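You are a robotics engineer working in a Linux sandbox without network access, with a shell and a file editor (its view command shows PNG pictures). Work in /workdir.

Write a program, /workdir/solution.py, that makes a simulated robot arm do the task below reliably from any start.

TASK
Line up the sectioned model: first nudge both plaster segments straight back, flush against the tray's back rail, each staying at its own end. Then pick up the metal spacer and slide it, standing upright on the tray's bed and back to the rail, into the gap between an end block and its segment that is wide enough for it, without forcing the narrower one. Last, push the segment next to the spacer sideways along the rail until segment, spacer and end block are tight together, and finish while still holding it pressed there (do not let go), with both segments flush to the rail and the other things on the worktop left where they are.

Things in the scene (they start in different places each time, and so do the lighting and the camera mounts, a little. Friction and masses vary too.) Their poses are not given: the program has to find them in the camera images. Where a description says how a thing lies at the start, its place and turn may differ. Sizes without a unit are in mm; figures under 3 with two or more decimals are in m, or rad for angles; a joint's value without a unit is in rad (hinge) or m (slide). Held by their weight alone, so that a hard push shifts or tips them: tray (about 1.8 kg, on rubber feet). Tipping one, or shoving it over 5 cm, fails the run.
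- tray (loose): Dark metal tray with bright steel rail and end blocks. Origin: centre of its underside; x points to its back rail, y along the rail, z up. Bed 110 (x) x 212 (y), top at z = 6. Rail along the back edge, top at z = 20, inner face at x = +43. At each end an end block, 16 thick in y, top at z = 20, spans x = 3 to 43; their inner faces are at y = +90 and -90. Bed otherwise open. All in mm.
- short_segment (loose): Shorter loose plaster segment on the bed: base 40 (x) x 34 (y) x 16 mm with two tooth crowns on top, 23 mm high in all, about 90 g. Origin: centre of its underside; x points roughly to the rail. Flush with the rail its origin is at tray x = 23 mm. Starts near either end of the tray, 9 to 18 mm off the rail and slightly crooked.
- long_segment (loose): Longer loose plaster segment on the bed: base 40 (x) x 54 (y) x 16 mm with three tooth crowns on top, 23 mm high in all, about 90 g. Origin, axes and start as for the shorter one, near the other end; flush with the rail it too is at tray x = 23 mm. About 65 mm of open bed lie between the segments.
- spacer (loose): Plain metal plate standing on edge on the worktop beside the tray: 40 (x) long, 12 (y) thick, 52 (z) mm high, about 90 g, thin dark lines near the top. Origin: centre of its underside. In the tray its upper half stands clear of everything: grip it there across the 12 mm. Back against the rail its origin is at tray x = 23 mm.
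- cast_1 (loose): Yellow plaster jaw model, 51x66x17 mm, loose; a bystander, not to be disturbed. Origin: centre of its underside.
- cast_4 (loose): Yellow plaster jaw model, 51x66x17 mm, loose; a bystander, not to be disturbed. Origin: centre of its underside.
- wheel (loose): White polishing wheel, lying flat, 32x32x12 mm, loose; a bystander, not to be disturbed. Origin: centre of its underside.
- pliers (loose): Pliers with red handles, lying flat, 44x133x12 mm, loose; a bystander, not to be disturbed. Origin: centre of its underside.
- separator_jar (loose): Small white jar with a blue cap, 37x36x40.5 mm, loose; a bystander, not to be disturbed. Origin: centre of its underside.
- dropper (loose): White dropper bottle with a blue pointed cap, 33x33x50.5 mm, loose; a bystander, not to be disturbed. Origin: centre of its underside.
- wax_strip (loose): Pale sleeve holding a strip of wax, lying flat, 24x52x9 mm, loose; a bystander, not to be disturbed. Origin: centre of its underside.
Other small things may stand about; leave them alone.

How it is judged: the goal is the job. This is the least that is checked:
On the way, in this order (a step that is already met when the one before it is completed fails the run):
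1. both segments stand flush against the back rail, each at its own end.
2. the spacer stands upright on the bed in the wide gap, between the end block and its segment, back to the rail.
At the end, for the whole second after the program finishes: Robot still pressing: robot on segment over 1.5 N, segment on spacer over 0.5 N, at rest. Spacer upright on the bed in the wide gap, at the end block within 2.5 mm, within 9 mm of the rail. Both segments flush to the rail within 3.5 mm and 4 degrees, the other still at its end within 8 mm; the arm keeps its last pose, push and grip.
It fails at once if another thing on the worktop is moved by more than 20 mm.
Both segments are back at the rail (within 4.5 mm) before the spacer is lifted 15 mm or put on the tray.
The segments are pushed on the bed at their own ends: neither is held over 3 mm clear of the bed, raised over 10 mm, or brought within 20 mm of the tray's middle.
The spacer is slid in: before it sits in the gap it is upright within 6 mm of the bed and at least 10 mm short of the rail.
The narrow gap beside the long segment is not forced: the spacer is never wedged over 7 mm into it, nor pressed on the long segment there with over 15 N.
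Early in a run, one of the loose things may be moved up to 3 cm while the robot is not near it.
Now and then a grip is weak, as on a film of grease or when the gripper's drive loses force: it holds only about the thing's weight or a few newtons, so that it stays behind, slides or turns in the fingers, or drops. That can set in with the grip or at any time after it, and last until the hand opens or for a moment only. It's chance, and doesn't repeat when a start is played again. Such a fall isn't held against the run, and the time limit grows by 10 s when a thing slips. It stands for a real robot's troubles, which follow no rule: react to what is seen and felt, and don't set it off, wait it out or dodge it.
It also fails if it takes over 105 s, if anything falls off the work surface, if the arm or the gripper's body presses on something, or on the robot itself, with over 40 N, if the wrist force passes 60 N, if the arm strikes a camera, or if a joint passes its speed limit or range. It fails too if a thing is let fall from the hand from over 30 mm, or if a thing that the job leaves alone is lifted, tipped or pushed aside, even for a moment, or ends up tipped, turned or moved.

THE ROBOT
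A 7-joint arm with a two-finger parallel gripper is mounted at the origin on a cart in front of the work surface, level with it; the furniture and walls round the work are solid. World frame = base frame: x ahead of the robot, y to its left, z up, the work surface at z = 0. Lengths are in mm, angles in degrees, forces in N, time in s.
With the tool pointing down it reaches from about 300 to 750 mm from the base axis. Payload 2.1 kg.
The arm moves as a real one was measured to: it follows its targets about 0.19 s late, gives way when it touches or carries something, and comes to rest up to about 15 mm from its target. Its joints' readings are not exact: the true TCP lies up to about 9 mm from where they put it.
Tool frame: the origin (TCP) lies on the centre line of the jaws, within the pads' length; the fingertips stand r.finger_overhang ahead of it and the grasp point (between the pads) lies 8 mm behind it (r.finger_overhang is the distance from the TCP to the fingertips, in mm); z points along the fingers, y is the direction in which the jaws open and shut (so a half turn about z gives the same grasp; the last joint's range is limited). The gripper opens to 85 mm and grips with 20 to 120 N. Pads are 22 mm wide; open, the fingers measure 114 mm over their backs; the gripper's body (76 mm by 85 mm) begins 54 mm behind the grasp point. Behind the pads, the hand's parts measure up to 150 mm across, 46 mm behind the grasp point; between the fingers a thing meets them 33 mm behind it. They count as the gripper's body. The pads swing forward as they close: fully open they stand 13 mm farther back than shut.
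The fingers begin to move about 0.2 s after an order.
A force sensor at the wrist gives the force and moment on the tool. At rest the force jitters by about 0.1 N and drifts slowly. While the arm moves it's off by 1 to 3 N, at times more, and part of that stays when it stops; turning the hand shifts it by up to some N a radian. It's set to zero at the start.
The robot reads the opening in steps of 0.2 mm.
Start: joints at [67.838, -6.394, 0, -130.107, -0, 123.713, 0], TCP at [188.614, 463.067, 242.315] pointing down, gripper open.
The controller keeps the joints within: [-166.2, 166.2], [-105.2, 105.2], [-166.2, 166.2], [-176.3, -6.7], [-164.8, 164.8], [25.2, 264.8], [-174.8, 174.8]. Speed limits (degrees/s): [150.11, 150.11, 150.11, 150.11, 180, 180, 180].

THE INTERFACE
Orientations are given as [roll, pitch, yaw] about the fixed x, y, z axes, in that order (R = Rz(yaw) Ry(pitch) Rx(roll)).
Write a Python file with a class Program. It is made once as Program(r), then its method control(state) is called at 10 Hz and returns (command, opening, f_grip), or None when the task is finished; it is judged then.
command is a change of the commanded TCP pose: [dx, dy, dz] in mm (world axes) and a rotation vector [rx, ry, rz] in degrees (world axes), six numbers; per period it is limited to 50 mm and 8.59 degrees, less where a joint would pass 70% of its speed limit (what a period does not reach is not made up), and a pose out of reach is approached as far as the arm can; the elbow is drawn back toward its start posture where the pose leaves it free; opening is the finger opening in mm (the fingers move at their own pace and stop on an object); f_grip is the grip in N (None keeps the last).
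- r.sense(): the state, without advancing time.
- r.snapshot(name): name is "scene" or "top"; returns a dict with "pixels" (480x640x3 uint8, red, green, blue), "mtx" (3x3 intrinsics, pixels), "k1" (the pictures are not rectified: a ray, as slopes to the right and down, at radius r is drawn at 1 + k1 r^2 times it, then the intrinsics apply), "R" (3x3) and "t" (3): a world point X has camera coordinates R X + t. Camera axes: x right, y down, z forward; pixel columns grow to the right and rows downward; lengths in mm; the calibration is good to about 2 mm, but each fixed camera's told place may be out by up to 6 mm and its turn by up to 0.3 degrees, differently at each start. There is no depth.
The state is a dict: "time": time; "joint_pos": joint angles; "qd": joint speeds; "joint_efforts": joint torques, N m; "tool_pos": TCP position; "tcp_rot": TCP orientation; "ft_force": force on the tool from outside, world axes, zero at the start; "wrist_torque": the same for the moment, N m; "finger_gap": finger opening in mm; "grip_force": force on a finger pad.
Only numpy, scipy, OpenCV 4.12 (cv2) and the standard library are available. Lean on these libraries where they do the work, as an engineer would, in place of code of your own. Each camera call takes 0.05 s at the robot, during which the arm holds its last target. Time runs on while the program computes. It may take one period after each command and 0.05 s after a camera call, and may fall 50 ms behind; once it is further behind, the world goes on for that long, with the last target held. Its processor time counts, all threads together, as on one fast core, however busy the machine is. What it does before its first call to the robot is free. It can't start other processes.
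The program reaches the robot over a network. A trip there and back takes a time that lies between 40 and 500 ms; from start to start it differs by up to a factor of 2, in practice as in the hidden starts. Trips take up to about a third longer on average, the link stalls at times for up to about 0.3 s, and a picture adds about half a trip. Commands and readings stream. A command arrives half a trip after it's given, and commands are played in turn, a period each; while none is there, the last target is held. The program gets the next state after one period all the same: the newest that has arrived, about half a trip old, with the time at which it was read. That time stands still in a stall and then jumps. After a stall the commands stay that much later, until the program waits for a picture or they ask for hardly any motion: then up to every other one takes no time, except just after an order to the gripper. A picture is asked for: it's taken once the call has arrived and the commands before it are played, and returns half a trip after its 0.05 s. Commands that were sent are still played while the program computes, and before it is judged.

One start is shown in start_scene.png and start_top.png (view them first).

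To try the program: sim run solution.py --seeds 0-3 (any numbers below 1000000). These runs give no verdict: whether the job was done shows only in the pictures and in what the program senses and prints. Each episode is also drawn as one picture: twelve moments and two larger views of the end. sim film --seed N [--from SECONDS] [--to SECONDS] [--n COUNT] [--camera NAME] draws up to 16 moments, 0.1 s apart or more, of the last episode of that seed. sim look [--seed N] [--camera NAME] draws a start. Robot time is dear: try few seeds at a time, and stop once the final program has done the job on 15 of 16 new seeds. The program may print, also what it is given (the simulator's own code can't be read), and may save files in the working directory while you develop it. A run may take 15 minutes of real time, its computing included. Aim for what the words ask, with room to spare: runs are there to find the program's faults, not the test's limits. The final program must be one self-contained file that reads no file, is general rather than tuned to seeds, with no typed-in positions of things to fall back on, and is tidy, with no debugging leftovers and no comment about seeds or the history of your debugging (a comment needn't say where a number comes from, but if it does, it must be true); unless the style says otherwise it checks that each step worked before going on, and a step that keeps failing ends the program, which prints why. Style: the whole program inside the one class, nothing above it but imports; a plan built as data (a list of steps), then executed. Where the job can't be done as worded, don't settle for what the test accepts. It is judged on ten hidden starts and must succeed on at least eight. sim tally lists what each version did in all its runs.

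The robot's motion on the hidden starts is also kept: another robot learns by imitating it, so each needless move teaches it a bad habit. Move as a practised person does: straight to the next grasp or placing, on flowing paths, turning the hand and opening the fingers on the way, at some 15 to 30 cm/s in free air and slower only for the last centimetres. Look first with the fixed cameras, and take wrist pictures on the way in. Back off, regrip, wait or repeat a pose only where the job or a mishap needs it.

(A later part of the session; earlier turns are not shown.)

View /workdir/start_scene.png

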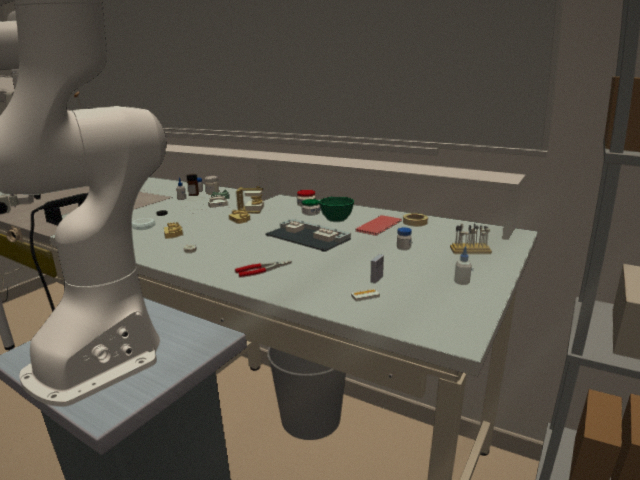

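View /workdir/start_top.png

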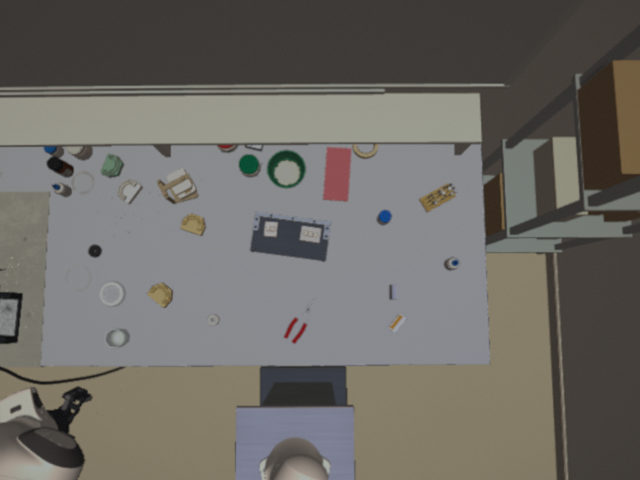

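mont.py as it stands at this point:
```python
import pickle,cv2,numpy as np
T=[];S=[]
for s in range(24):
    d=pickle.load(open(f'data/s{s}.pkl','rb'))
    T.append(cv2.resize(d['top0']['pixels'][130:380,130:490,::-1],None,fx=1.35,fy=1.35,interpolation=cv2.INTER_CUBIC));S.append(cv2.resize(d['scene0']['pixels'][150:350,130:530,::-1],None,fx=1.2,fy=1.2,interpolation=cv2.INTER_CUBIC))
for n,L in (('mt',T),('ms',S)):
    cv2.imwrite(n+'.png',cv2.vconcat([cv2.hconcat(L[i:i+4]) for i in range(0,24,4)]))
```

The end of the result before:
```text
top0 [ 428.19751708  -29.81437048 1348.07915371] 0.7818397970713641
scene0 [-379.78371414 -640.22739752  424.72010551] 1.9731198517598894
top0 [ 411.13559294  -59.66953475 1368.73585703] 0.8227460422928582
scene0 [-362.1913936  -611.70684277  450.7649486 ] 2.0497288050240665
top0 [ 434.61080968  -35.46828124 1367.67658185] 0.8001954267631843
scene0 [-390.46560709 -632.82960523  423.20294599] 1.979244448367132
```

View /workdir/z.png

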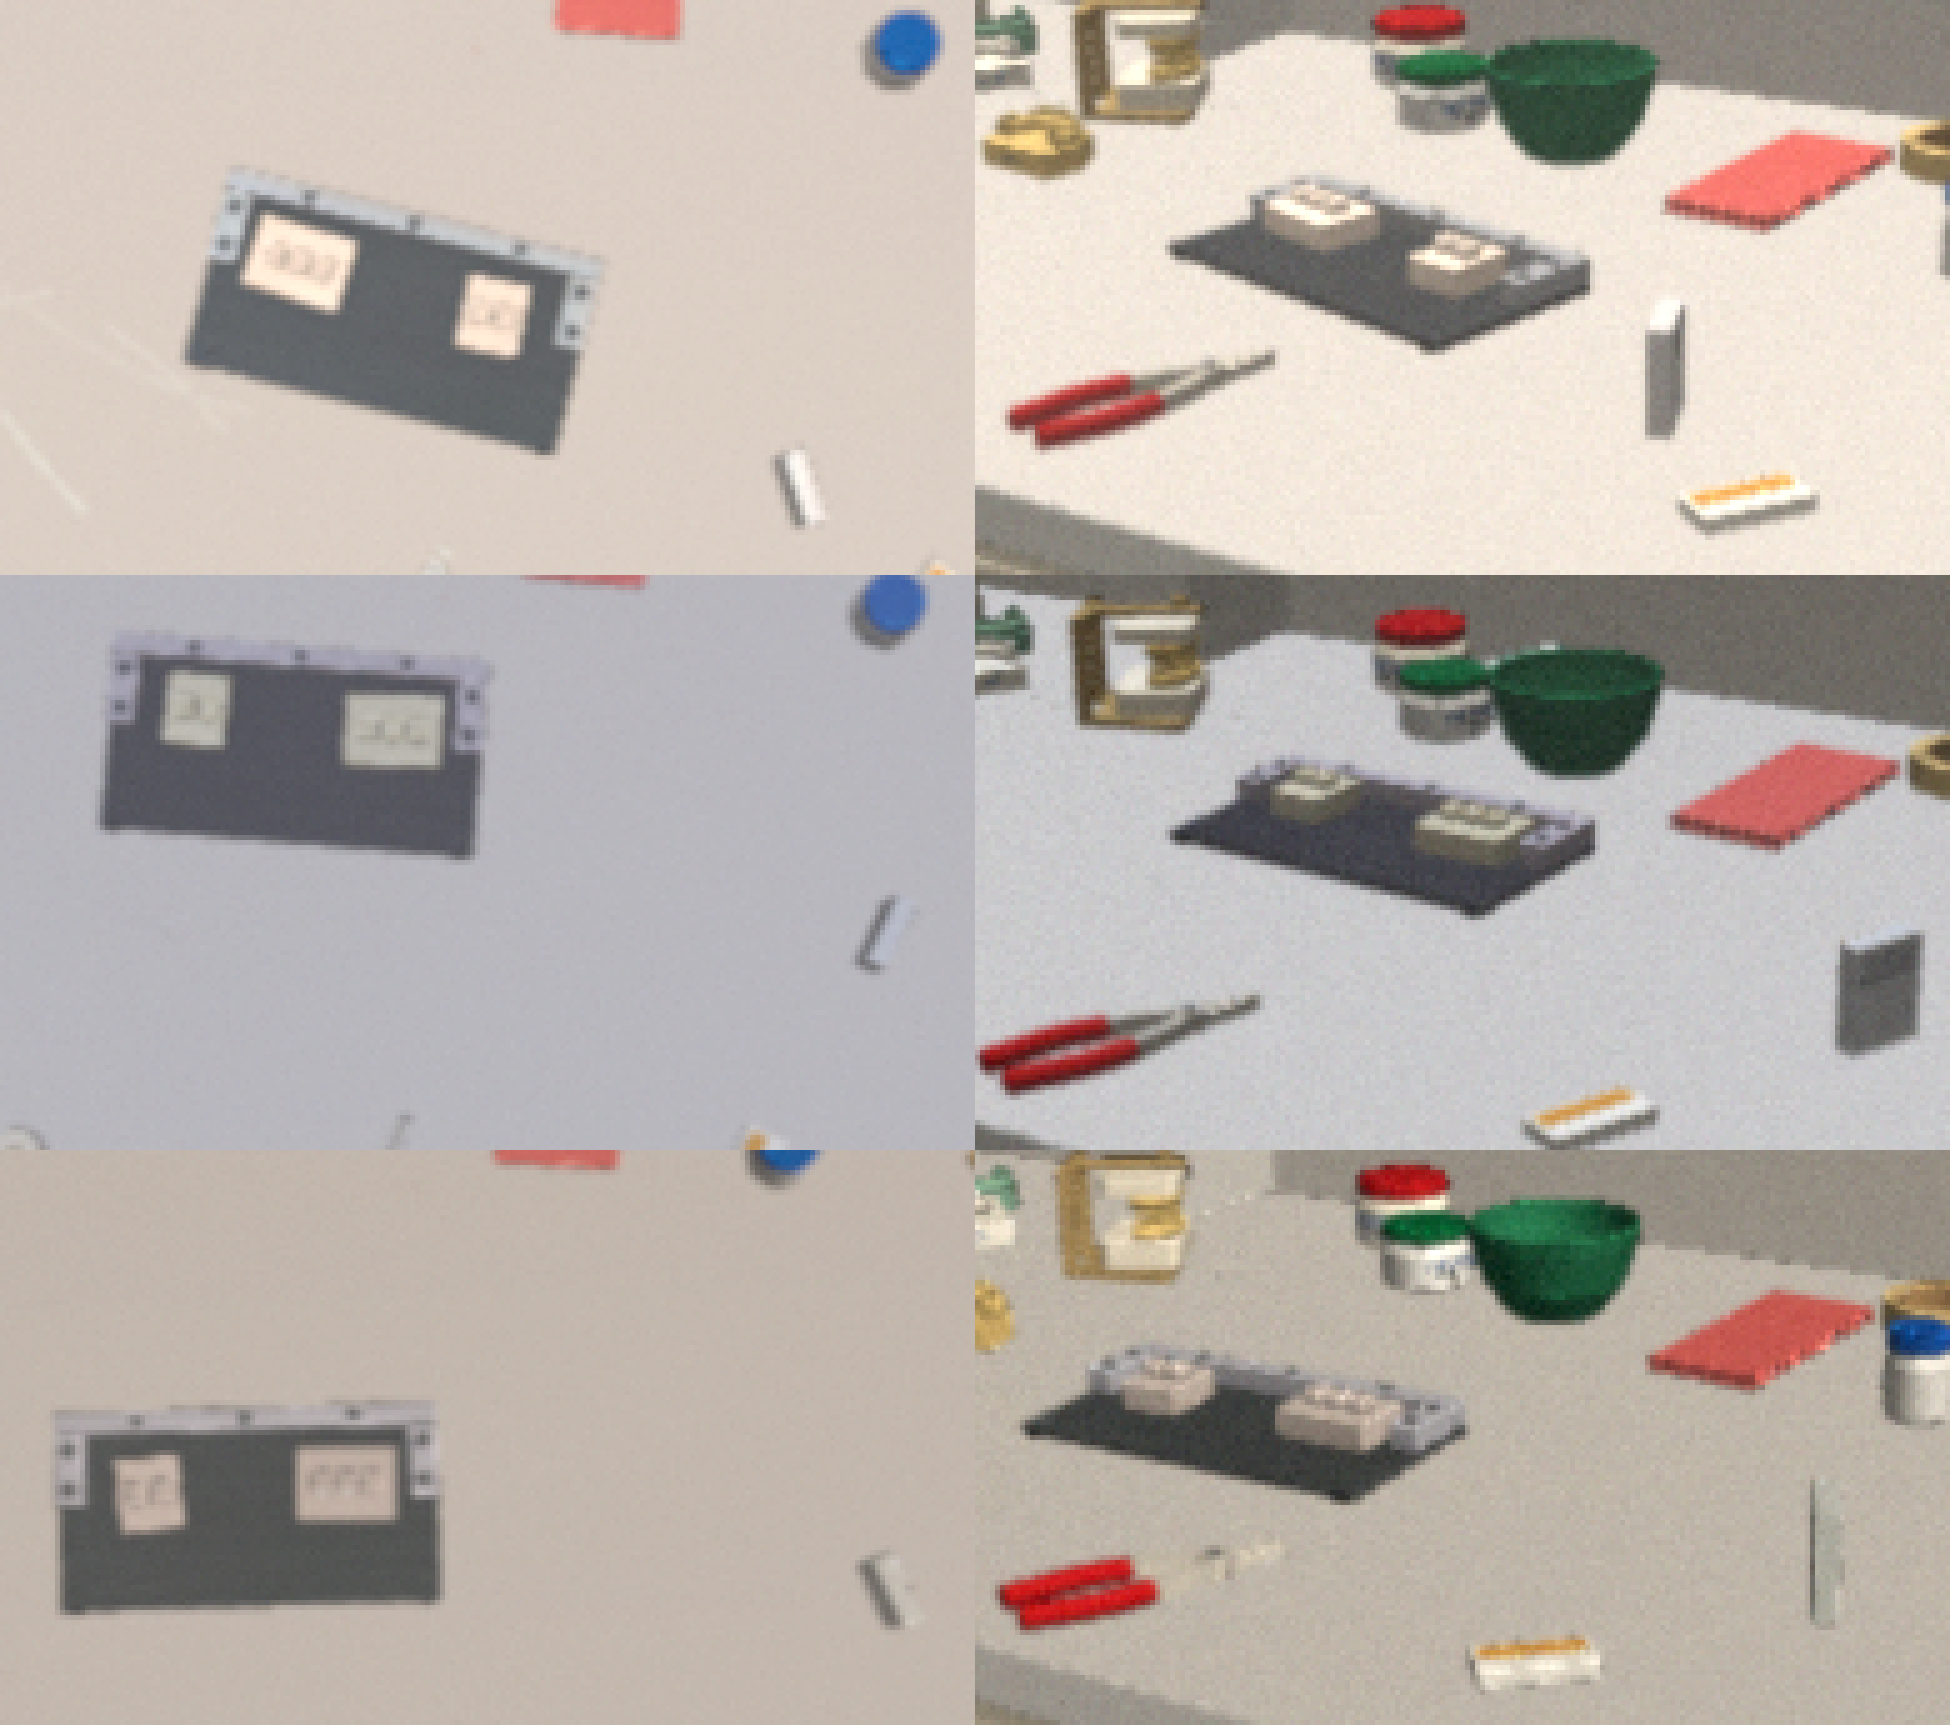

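```bash
cd /workdir; cat > vis.py <<'E'
import cv2
import numpy as np
from scipy.optimize import least_squares
from scipy.spatial.transform import Rotation

class Vis:
    BED_Z=6.0
    WIDTH={'short':34.0,'long':54.0}
    CORNERS = np.array([[x, y, z] for x in (0, 1) for y in (0, 1) for z in (0, 1)], float)
    FACES = np.array([[0, 1, 3, 2], [4, 6, 7, 5], [0, 4, 5, 1], [2, 3, 7, 6], [0, 2, 6, 4], [1, 5, 7, 3]])
    BLUR={'top':0.8,'scene':0.7}
    GAMMA=1.0
    @staticmethod
    def frame(x, y, z, yaw):
        c, s = np.cos(np.radians(yaw)), np.sin(np.radians(yaw))
        return np.array([[c, -s, 0, x], [s, c, 0, y], [0, 0, 1, z], [0, 0, 0, 1.0]])
    @staticmethod
    def apply(T, p):
        return np.asarray(p, float) @ T[:3, :3].T + T[:3, 3]
    @staticmethod
    def project(cam, X):
        p = np.asarray(X) @ cam['R'].T + cam['t']
        u = p[..., :2] / p[..., 2:]
        u = u * (1 + cam['k1'] * (u * u).sum(-1, keepdims=True))
        return u * np.diag(cam['mtx'])[:2] + cam['mtx'][:2, 2]
    def box(self, T, lo, hi, paint, layer=2):
        lo=np.array(lo,float)
        return self.apply(T, lo + self.CORNERS * (hi - lo)), paint, layer
    def tray_boxes(self, T):
        b=[self.box(T, (-55, -106, 1.5), (55, 106, 6), 'bed', 0),
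           self.box(T, (43, -106, 6), (55, 106, 20), 'steel', 1),
           self.box(T, (3, 90, 6), (43, 106, 20), 'steel'),
           self.box(T, (3, -106, 6), (43, -90, 20), 'steel')]
        return b
    def segment_boxes(self, T, name):
        h = self.WIDTH[name] / 2
        return [self.box(T, (-20, -h, 0), (20, h, 16), 'plaster'),
                self.box(T, (-6, 4 - h, 16), (6, h - 4, 22), 'tooth', 3)]
    def render(self, cam, boxes, pix):
        corners = np.array([b[0] for b in boxes])
        quads = self.project(cam, corners)[:, self.FACES]
        side = np.roll(quads, -1, 2) - quads
        facing = (side[:, :, 0, 0] * side[:, :, 1, 1] < side[:, :, 0, 1] * side[:, :, 1, 0])
        side, quads = side[facing], quads[facing]
        normal = side[..., ::-1] * (1, -1) / (np.linalg.norm(side, axis=-1, keepdims=True) + 1e-9)
        lines = np.concatenate([normal, -(normal * quads).sum(-1, keepdims=True)], -1) * (0.85 / self.BLUR[cam['name']])
        e = np.tanh(lines.astype(np.float32) @ pix)
        cover = np.maximum(e[:, 0] + e[:, 2], 0) * np.maximum(e[:, 1] + e[:, 3], 0) * 0.25
        owner, face = np.nonzero(facing)
        depth = (corners.mean(1) @ cam['R'][2])
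        clear = np.ones(pix.shape[1], np.float32)
        shares = {}
        for i in np.lexsort((depth, [-b[2] for b in boxes])):
            mine = np.flatnonzero(owner == i)
            for k in mine:
                key = boxes[i][1], face[k]
                shares[key] = shares.get(key, 0) + cover[k] * clear
            clear = clear * np.maximum(1 - cover[mine].sum(0), 0)
        return np.array([clear, *shares.values()])
    def region(self, cam, boxes, margin):
        mask = np.zeros(cam['pixels'].shape[:2], np.uint8)
        for b in boxes:
            cv2.fillConvexPoly(mask, cv2.convexHull(np.round(self.project(cam, b[0])).astype(np.int32)), 1)
        return cv2.dilate(mask, cv2.getStructuringElement(cv2.MORPH_ELLIPSE,(2*margin+1,)*2)) > 0
    def patch(self, cam, mask):
        v, u = np.nonzero(mask)
        return np.array([u, v, np.ones_like(u)], np.float32), (cam['pixels'][v, u]/128.).astype(np.float32)**self.GAMMA*128
    def misfit(self, cam, boxes, patch):
        A = self.render(cam, boxes, patch[0])
        paint = np.linalg.solve((A @ A.T).astype(float) + 1e-3 * np.eye(len(A)), A @ patch[1])
        return patch[1] - A.T @ paint.astype(np.float32)
    def fit(self, residual, x0, step=0.1, iters=8, scale=8.):
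        x0=np.array(x0,float)
        def jac(x):
            r=residual(x)
            return np.array([(residual(x+d)-r)/step for d in np.eye(len(x))*step]).T
        s=least_squares(lambda d: residual(x0+d), np.zeros(len(x0)), lambda d:jac(x0+d), loss='soft_l1', f_scale=scale, max_nfev=iters, x_scale=5.0, ftol=2e-3)
        return x0+s.x, s
    def plan_view(self, cam, T, xs, ys):
        g=np.stack([*np.meshgrid(xs,ys,indexing='ij'),np.zeros((len(xs),len(ys)))],-1)
        uv=self.project(cam,self.apply(T,g)).astype(np.float32)
        return cv2.remap(cam['pixels'],uv,None,cv2.INTER_LINEAR)
    def spot_tray(self, top):
        xs,ys=np.arange(250,850,2.),np.arange(-450,450,2.)
        im=self.plan_view(top,self.frame(0,0,6,0),xs,ys)
        v=im.max(2)
        dark=((v<0.75*np.median(v))&(np.ptp(im,axis=2)<0.45*v)).astype(np.uint8)
        dark=cv2.morphologyEx(dark,cv2.MORPH_OPEN,np.ones((2,2)))
        best=None
        for c in cv2.findContours(dark,cv2.RETR_EXTERNAL,cv2.CHAIN_APPROX_SIMPLE)[0]:
            (cy,cx),size,ang=cv2.minAreaRect(c)
            err=abs(2*max(size)-210)+abs(2*min(size)-96)
            if err<35 and (best is None or err<best[0]): best=err,c
        if best is None: return None
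        pts=cv2.boxPoints(cv2.minAreaRect(best[1]))[:,::-1]*2+(xs[0]-1,ys[0]-1)
        axis=min(pts[1]-pts[0],pts[2]-pts[1],key=np.linalg.norm); axis=axis/np.linalg.norm(axis)
        m=cv2.moments(best[1]); 
        mask=np.zeros_like(dark);cv2.drawContours(mask,[best[1]],0,1,-1)
        mass=np.argwhere(mask&dark).mean(0)*2+(xs[0]-1,ys[0]-1)
        if (pts.mean(0)-mass)@axis<0: axis=-axis
        return np.array([*(pts.mean(0)+6*axis),np.degrees(np.arctan2(axis[1],axis[0]))])
    def spot_segments(self, top, tray):
        xs,ys=np.arange(-52,41.),np.arange(-88,89.)
        v=self.plan_view(top,self.frame(*tray[:2],22,tray[2]),xs,ys).max(2)
        m=cv2.threshold(v,0,1,cv2.THRESH_OTSU)[1]
        m=cv2.morphologyEx(m,cv2.MORPH_OPEN,np.ones((9,9)))
        n,_,st,ce=cv2.connectedComponentsWithStats(m)
        order=1+np.argsort(-st[1:,4])[:2]
        if len(order)<2: return None
        return {k:np.array([ce[i][1]+xs[0],ce[i][0]+ys[0],0.]) for k,i in zip(('long','short'),order)}
    def set_boxes(self,tray,segs):
        T=self.frame(*tray[:2],0,tray[2])
        b=self.tray_boxes(T)
        for k,p in segs.items(): b+=self.segment_boxes(T@self.frame(p[0],p[1],6,p[2]),k)
        return b
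    def fit_set(self,cam,tray,segs):
        un=lambda x:(x[:3],{'short':x[3:6],'long':x[6:9]})
        patch=self.patch(cam,self.region(cam,self.set_boxes(tray,segs),3))
        x,s=self.fit(lambda x:self.misfit(cam,self.set_boxes(*un(x)),patch).mean(1),np.r_[tray,segs['short'],segs['long']])
        return *un(x),s,patch
    def shifted(self,cam,d):
        return {**cam,'t':cam['t']+(d[0],d[1],0)}
    def align(self,cam,tray,segs):
        b=self.set_boxes(tray,segs); d=np.zeros(2)
        for m in (7,3):
            c=self.shifted(cam,d)
            patch=self.patch(c,self.region(c,b,m))
            d,s=self.fit(lambda d:self.misfit(self.shifted(cam,d),b,patch).mean(1),d)
        return d,s,patch
E
cat > t1.py <<'E'
import pickle,time,sys,numpy as np,cv2
from vis import *
np.set_printoptions(precision=1,suppress=True,linewidth=200)
V=Vis();rows=[]
def show(cam,boxes,patch,sc=6):
    r=V.misfit(cam,boxes,patch);u,v=patch[0][:2].astype(int)
    out=[]
    for val in (patch[1]*1.4,(patch[1]-r)*1.4,128+3*r):
        im=np.zeros((480,640,3),np.uint8);im[v,u]=np.clip(val,0,255)
        out.append(cv2.resize(im[v.min():v.min()+60,u.min():u.min()+100,::-1],None,fx=sc,fy=sc,interpolation=0))
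    return cv2.hconcat(out)
for s in range(24):
    d=pickle.load(open(f'data/s{s}.pkl','rb'));top=d['top0'];top['name']='top';sc=d['scene0'];sc['name']='scene'
    t=time.process_time()
    t0=V.spot_tray(top);s0=V.spot_segments(top,t0);t1=time.process_time()
    tr,sg,r,p=V.fit_set(top,t0,s0);t2=time.process_time()
    dd,r2,p2=V.align(sc,tr,sg);t3=time.process_time()
    sc2=V.shifted(sc,dd)
    tr3,sg3,r3,_=V.fit_set(sc2,tr,sg)
    print(s,tr,tr-t0,sg['short'],sg['long'],'gaps %.1f %.1f'%(73-abs(sg['short'][1]),63-abs(sg['long'][1])),'rms %.1f %.1f'%(r.fun.std(),r2.fun.std()),dd,'t %.2f %.2f %.2f'%(t1-t,t2-t1,t3-t2),tr3-tr,sg3['short']-sg['short'],sg3['long']-sg['long'])
    if s in(0,8,20): rows+=[show(top,V.set_boxes(tr,sg),p),show(sc2,V.set_boxes(tr,sg),p2)]
cv2.imwrite('z.png',cv2.vconcat(rows))
E
export OMP_NUM_THREADS=1 OPENBLAS_NUM_THREADS=1; python3 t1.py
```

View /workdir/z.png

```text
0 [561.4   9.2 -14.1] [-4.9 -0.1  0.1] [  9.5 -54.1   2. ] [11.9 56.2 -3.5] gaps 18.9 6.8 rms 4.9 6.7 [ 1.3 -0.2] t 0.03 0.08 0.02 [-0.5 -0.  -0.5] [1.3 0.3 0. ] [ 1.   1.2 -2. ]
1 [608.5 111.2  12.8] [-6.6 -2.4 -0.1] [ 10.2 -55.8  -1. ] [ 8.2 54.8 -0.2] gaps 17.2 8.2 rms 4.2 6.0 [ 9.6 -0.5] t 0.03 0.07 0.03 [-0.3  0.1 -0.3] [ 1.2 -0.3  3.5] [1.  0.3 1.9]
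2 [584.  -16.  -11.7] [-6.3 -0.1 -0.4] [  7.6 -54.7  -3.8] [10.5 55.9 -2.3] gaps 18.3 7.1 rms 4.8 6.7 [-7.   2.1] t 0.03 0.07 0.02 [-0.3 -0.1 -0.4] [0.8 0.4 0.7] [ 0.6  1.6 -0.6]
3 [564.5  10.2   2.4] [-5.7 -1.2  0.1] [ 11.5 -56.3  -3. ] [ 5.6 55.   0.8] gaps 16.7 8.0 rms 5.1 7.0 [-7.3  0.3] t 0.03 0.07 0.02 [-0.1 -0.1  0.3] [0.7 0.8 0.5] [ 0.5 -0.5 -0.6]
4 [624.   -1.4 -12.2] [-5.9  0.5  0.1] [ 13.5 -55.   -3.3] [11.2 54.3 -0.2] gaps 18.0 8.7 rms 4.6 8.8 [2.6 1.7] t 0.03 0.07 0.02 [0.2 0.  0.3] [ 0.2 -0.1  1.3] [-0.7  0.  -1.1]
5 [624.1  41.4  -6.4] [-6.6 -0.   0.1] [ 5.8 54.9 -4.1] [  5.8 -54.1  -1.9] gaps 18.1 8.9 rms 5.0 7.4 [-3.5  1.7] t 0.03 0.07 0.02 [ 0.  -0.   0.5] [-0.3 -0.3 -0.3] [ 0.2  0.2 -1.1]
6 [615.1  46.3  -3.3] [-2.9 -0.9  0.2] [14.  55.7 -1.8] [ 11.2 -55.5   2.8] gaps 17.3 7.5 rms 4.0 5.8 [-5.6 -7.6] t 0.02 0.07 0.04 [-0.2  0.3 -0.4] [ 0.8 -0.7  3.2] [ 1.1 -0.6  0.2]
7 [591.9 113.3  -7.5] [-6.3 -0.7  0.1] [ 13.1 -54.2   3.3] [ 8.7 56.5 -1.5] gaps 18.8 6.5 rms 4.4 7.6 [1.4 0.7] t 0.02 0.07 0.02 [ 0.4  0.3 -0.8] [-0.4 -0.7  4.8] [-0.9 -0.9 -1.8]
8 [586.7 153.1   8.3] [-1.4 -1.1  0. ] [12.3 55.6 -1.4] [  5.5 -54.6  -1.7] gaps 17.4 8.4 rms 5.5 8.1 [ 3.  -0.8] t 0.03 0.06 0.02 [-0.6  0.1  0.2] [ 1.7 -0.4  3.6] [ 1.7 -0.3  0.5]
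9 [609.6  13.2   7.9] [-5.7 -1.6 -0.3] [12.  56.1  3.5] [  5.7 -55.1  -3.3] gaps 16.9 7.9 rms 4.7 6.8 [-6.  -0.2] t 0.03 0.06 0.02 [-0.4  0.1 -0.2] [1.4 0.2 2.1] [ 1.3 -0.7  0.8]
10 [578.  -50.4 -10.2] [-6.1 -0.2 -0. ] [  8.8 -54.4   3.4] [ 9.6 54.1 -1. ] gaps 18.6 8.9 rms 4.2 5.2 [ 2.2 -4.6] t 0.02 0.07 0.03 [-0.2 -0.  -0.5] [0.8 0.3 2.3] [ 0.7  1.2 -2.2]
11 [521.4  25.1 -13.5] [-4.6  0.  -0. ] [ 6.4 55.9 -2.7] [ 13.7 -54.5   0.3] gaps 17.1 8.5 rms 4.9 5.3 [0.3 2.2] t 0.02 0.07 0.02 [-0.   0.1  0.1] [ 0.1  0.  -1.7] [ 0.5  0.1 -1.2]
12 [515.6 130.   -9.3] [-1.8 -1.2 -0.1] [ 13.6 -53.8  -3.5] [ 8.8 55.3  0.2] gaps 19.2 7.7 rms 4.9 8.1 [2.9 4.3] t 0.03 0.06 0.02 [0.2 0.3 0.2] [ 0.2 -0.2  0.5] [-0.8 -0.9 -0.8]
13 [595.8 111.1  -6.9] [-4.5 -0.6  0.1] [ 13.  -54.   -4.5] [ 5.5 56.3  3.1] gaps 19.0 6.7 rms 4.3 5.6 [-2.1  1.4] t 0.03 0.08 0.02 [-0.5 -0.1 -0.1] [ 1.9  0.1 -0.6] [ 1.2  1.6 -1. ]
14 [550.6 -22.6  10.5] [-5.8 -1.7  0.3] [10.4 55.1  2. ] [  8.9 -55.2  -3.2] gaps 17.9 7.8 rms 5.1 5.5 [ 0.6 -2.4] t 0.02 0.07 0.02 [-0.6  0.  -0.3] [2.2 0.5 1.2] [ 2.3 -0.5  0.1]
15 [571.9 124.9 -12.9] [-2.2 -1.   0.1] [11.  55.  -1.6] [  9.8 -53.9   2.2] gaps 18.0 9.1 rms 4.3 7.3 [4.2 3.9] t 0.02 0.06 0.02 [ 0.2 -0.1 -0.5] [-0.6  1.3 -0.2] [-0. -0. -2.]
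16 [515.7  39.2  -4.4] [-5.8 -0.7 -0.2] [  5.8 -55.    3.6] [11.  54.4  2. ] gaps 18.0 8.6 rms 5.5 8.3 [-1.8 -0.4] t 0.02 0.06 0.02 [ 0.5  0.2 -0.6] [-0.6  0.2  0.6] [-1.  -0.7 -1.4]
17 [526.7 -37.1  -3.8] [-2.7 -1.  -0.2] [ 8.1 54.4  2.2] [ 12.6 -55.7  -0.2] gaps 18.6 7.3 rms 3.8 6.8 [ 1.7 -2.8] t 0.02 0.05 0.03 [0.4 0.1 0.1] [-1.4  0.2  0.6] [-0.4 -0.2  0.5]
18 [553.   89.1 -11.9] [-6.  -0.4  0.1] [13.5 55.5  0.5] [  9.  -54.8   1.5] gaps 17.5 8.2 rms 4.6 7.0 [7.5 1.6] t 0.03 0.07 0.02 [-0.2  0.1 -0.6] [0.8 0.7 2.6] [ 1.2 -0.9 -0.3]
19 [607.1  96.2 -12.5] [-6.5 -0.1  0.3] [ 8.4 55.5  0.7] [  8.4 -53.9  -0.5] gaps 17.5 9.1 rms 3.8 5.2 [-2.8  7.5] t 0.02 0.07 0.02 [-0.   0.1 -0.1] [-0.2  1.   1.4] [ 0.3 -0.5 -2. ]
20 [522.2  55.9   0.6] [-4.8 -0.7 -0.5] [ 8.  54.3  4.7] [ 10.6 -55.   -1.2] gaps 18.7 8.0 rms 4.6 6.4 [-1.2 -4.1] t 0.02 0.06 0.02 [-0.4 -0.3 -0. ] [ 2.2  2.3 -2.9] [ 2.3  0.8 -1.2]
21 [643.1  76.4 -11.8] [-6.   0.1 -0. ] [11.5 56.3 -3.4] [ 14.3 -54.9   1.3] gaps 16.7 8.1 rms 3.4 6.6 [ 2.4 -4.2] t 0.02 0.07 0.02 [-0.1 -0.2 -0.4] [ 0.3  2.1 -0.7] [ 0.3  0.2 -0.6]
22 [586.9  10.6   4.2] [-1.  -1.  -0.4] [ 8.3 56.4  2.8] [  4.2 -55.5  -3.3] gaps 16.6 7.5 rms 4.8 5.9 [-6.9  5.7] t 0.03 0.04 0.02 [-0.4  0.   0. ] [ 1.7 -0.5  3.9] [1.9 0.5 1.3]
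23 [537.3 101.9 -11.4] [-5.8 -0.1 -0. ] [ 11.8 -54.4  -2.5] [11.4 56.3 -1.3] gaps 18.6 6.7 rms 4.9 5.3 [-4.3 -1.4] t 0.02 0.07 0.02 [ 0.1 -0.  -0.1] [ 0.3 -0.2 -1.9] [-0.6  1.3  0.9]
```

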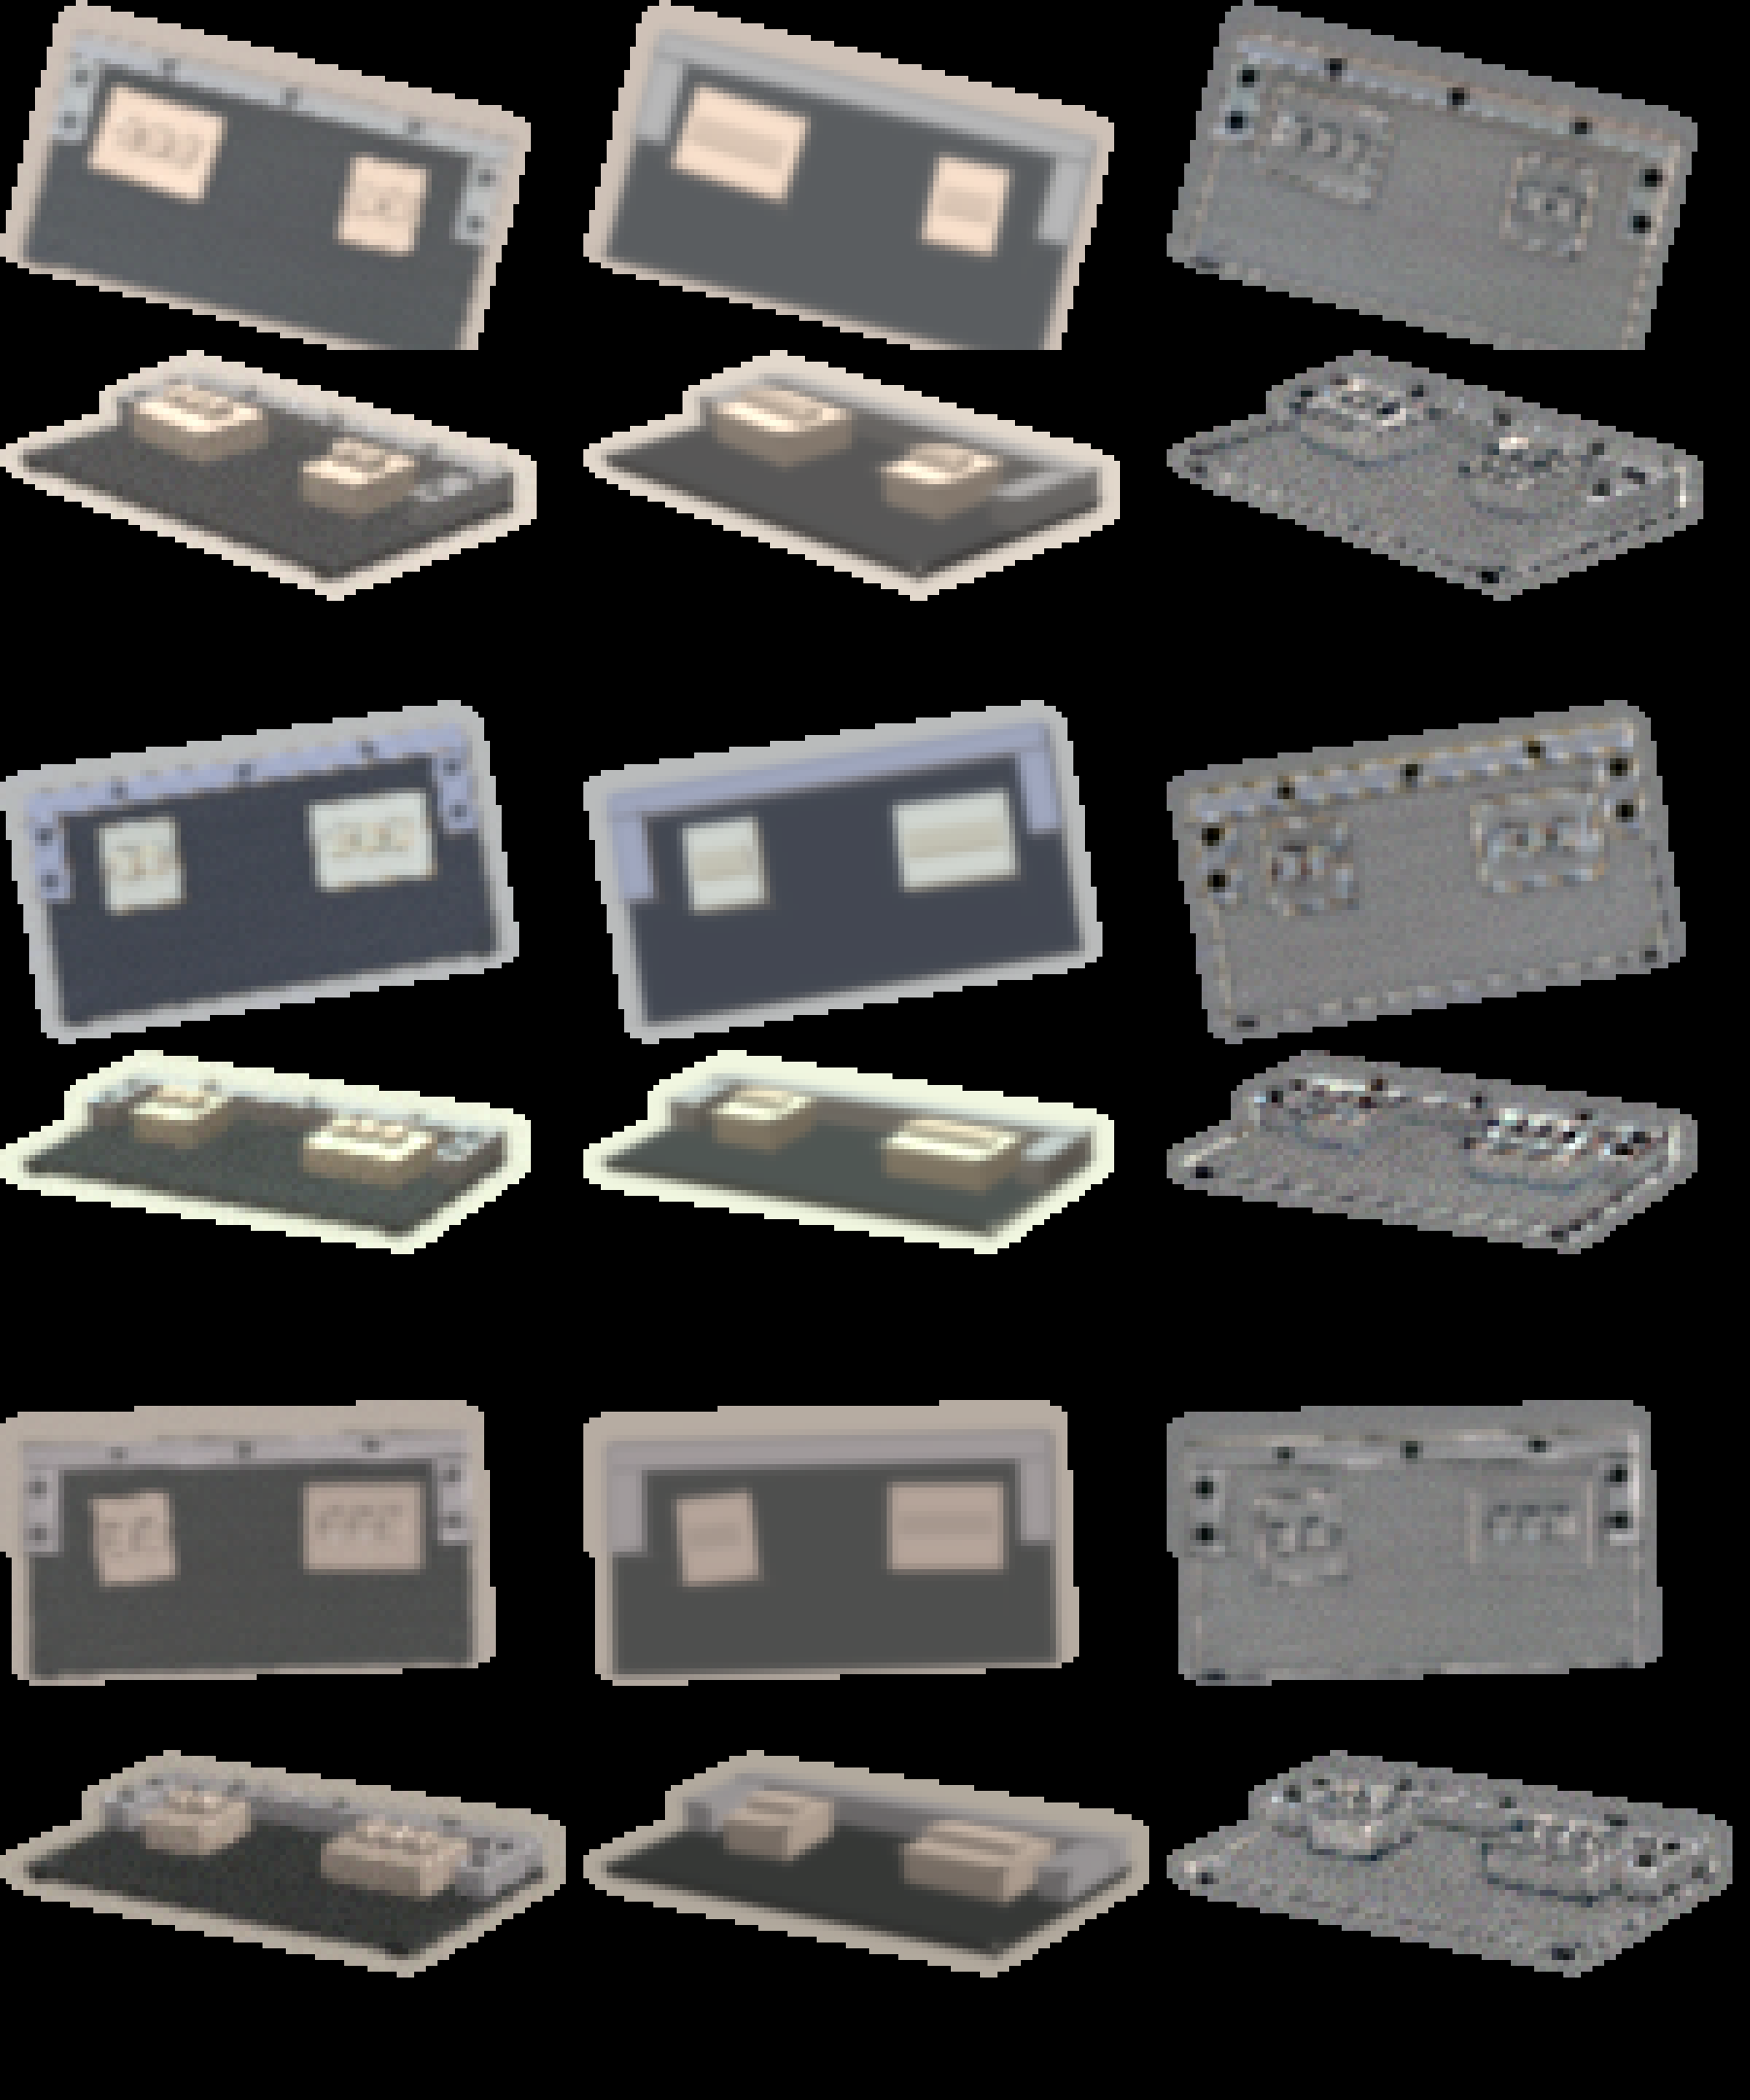

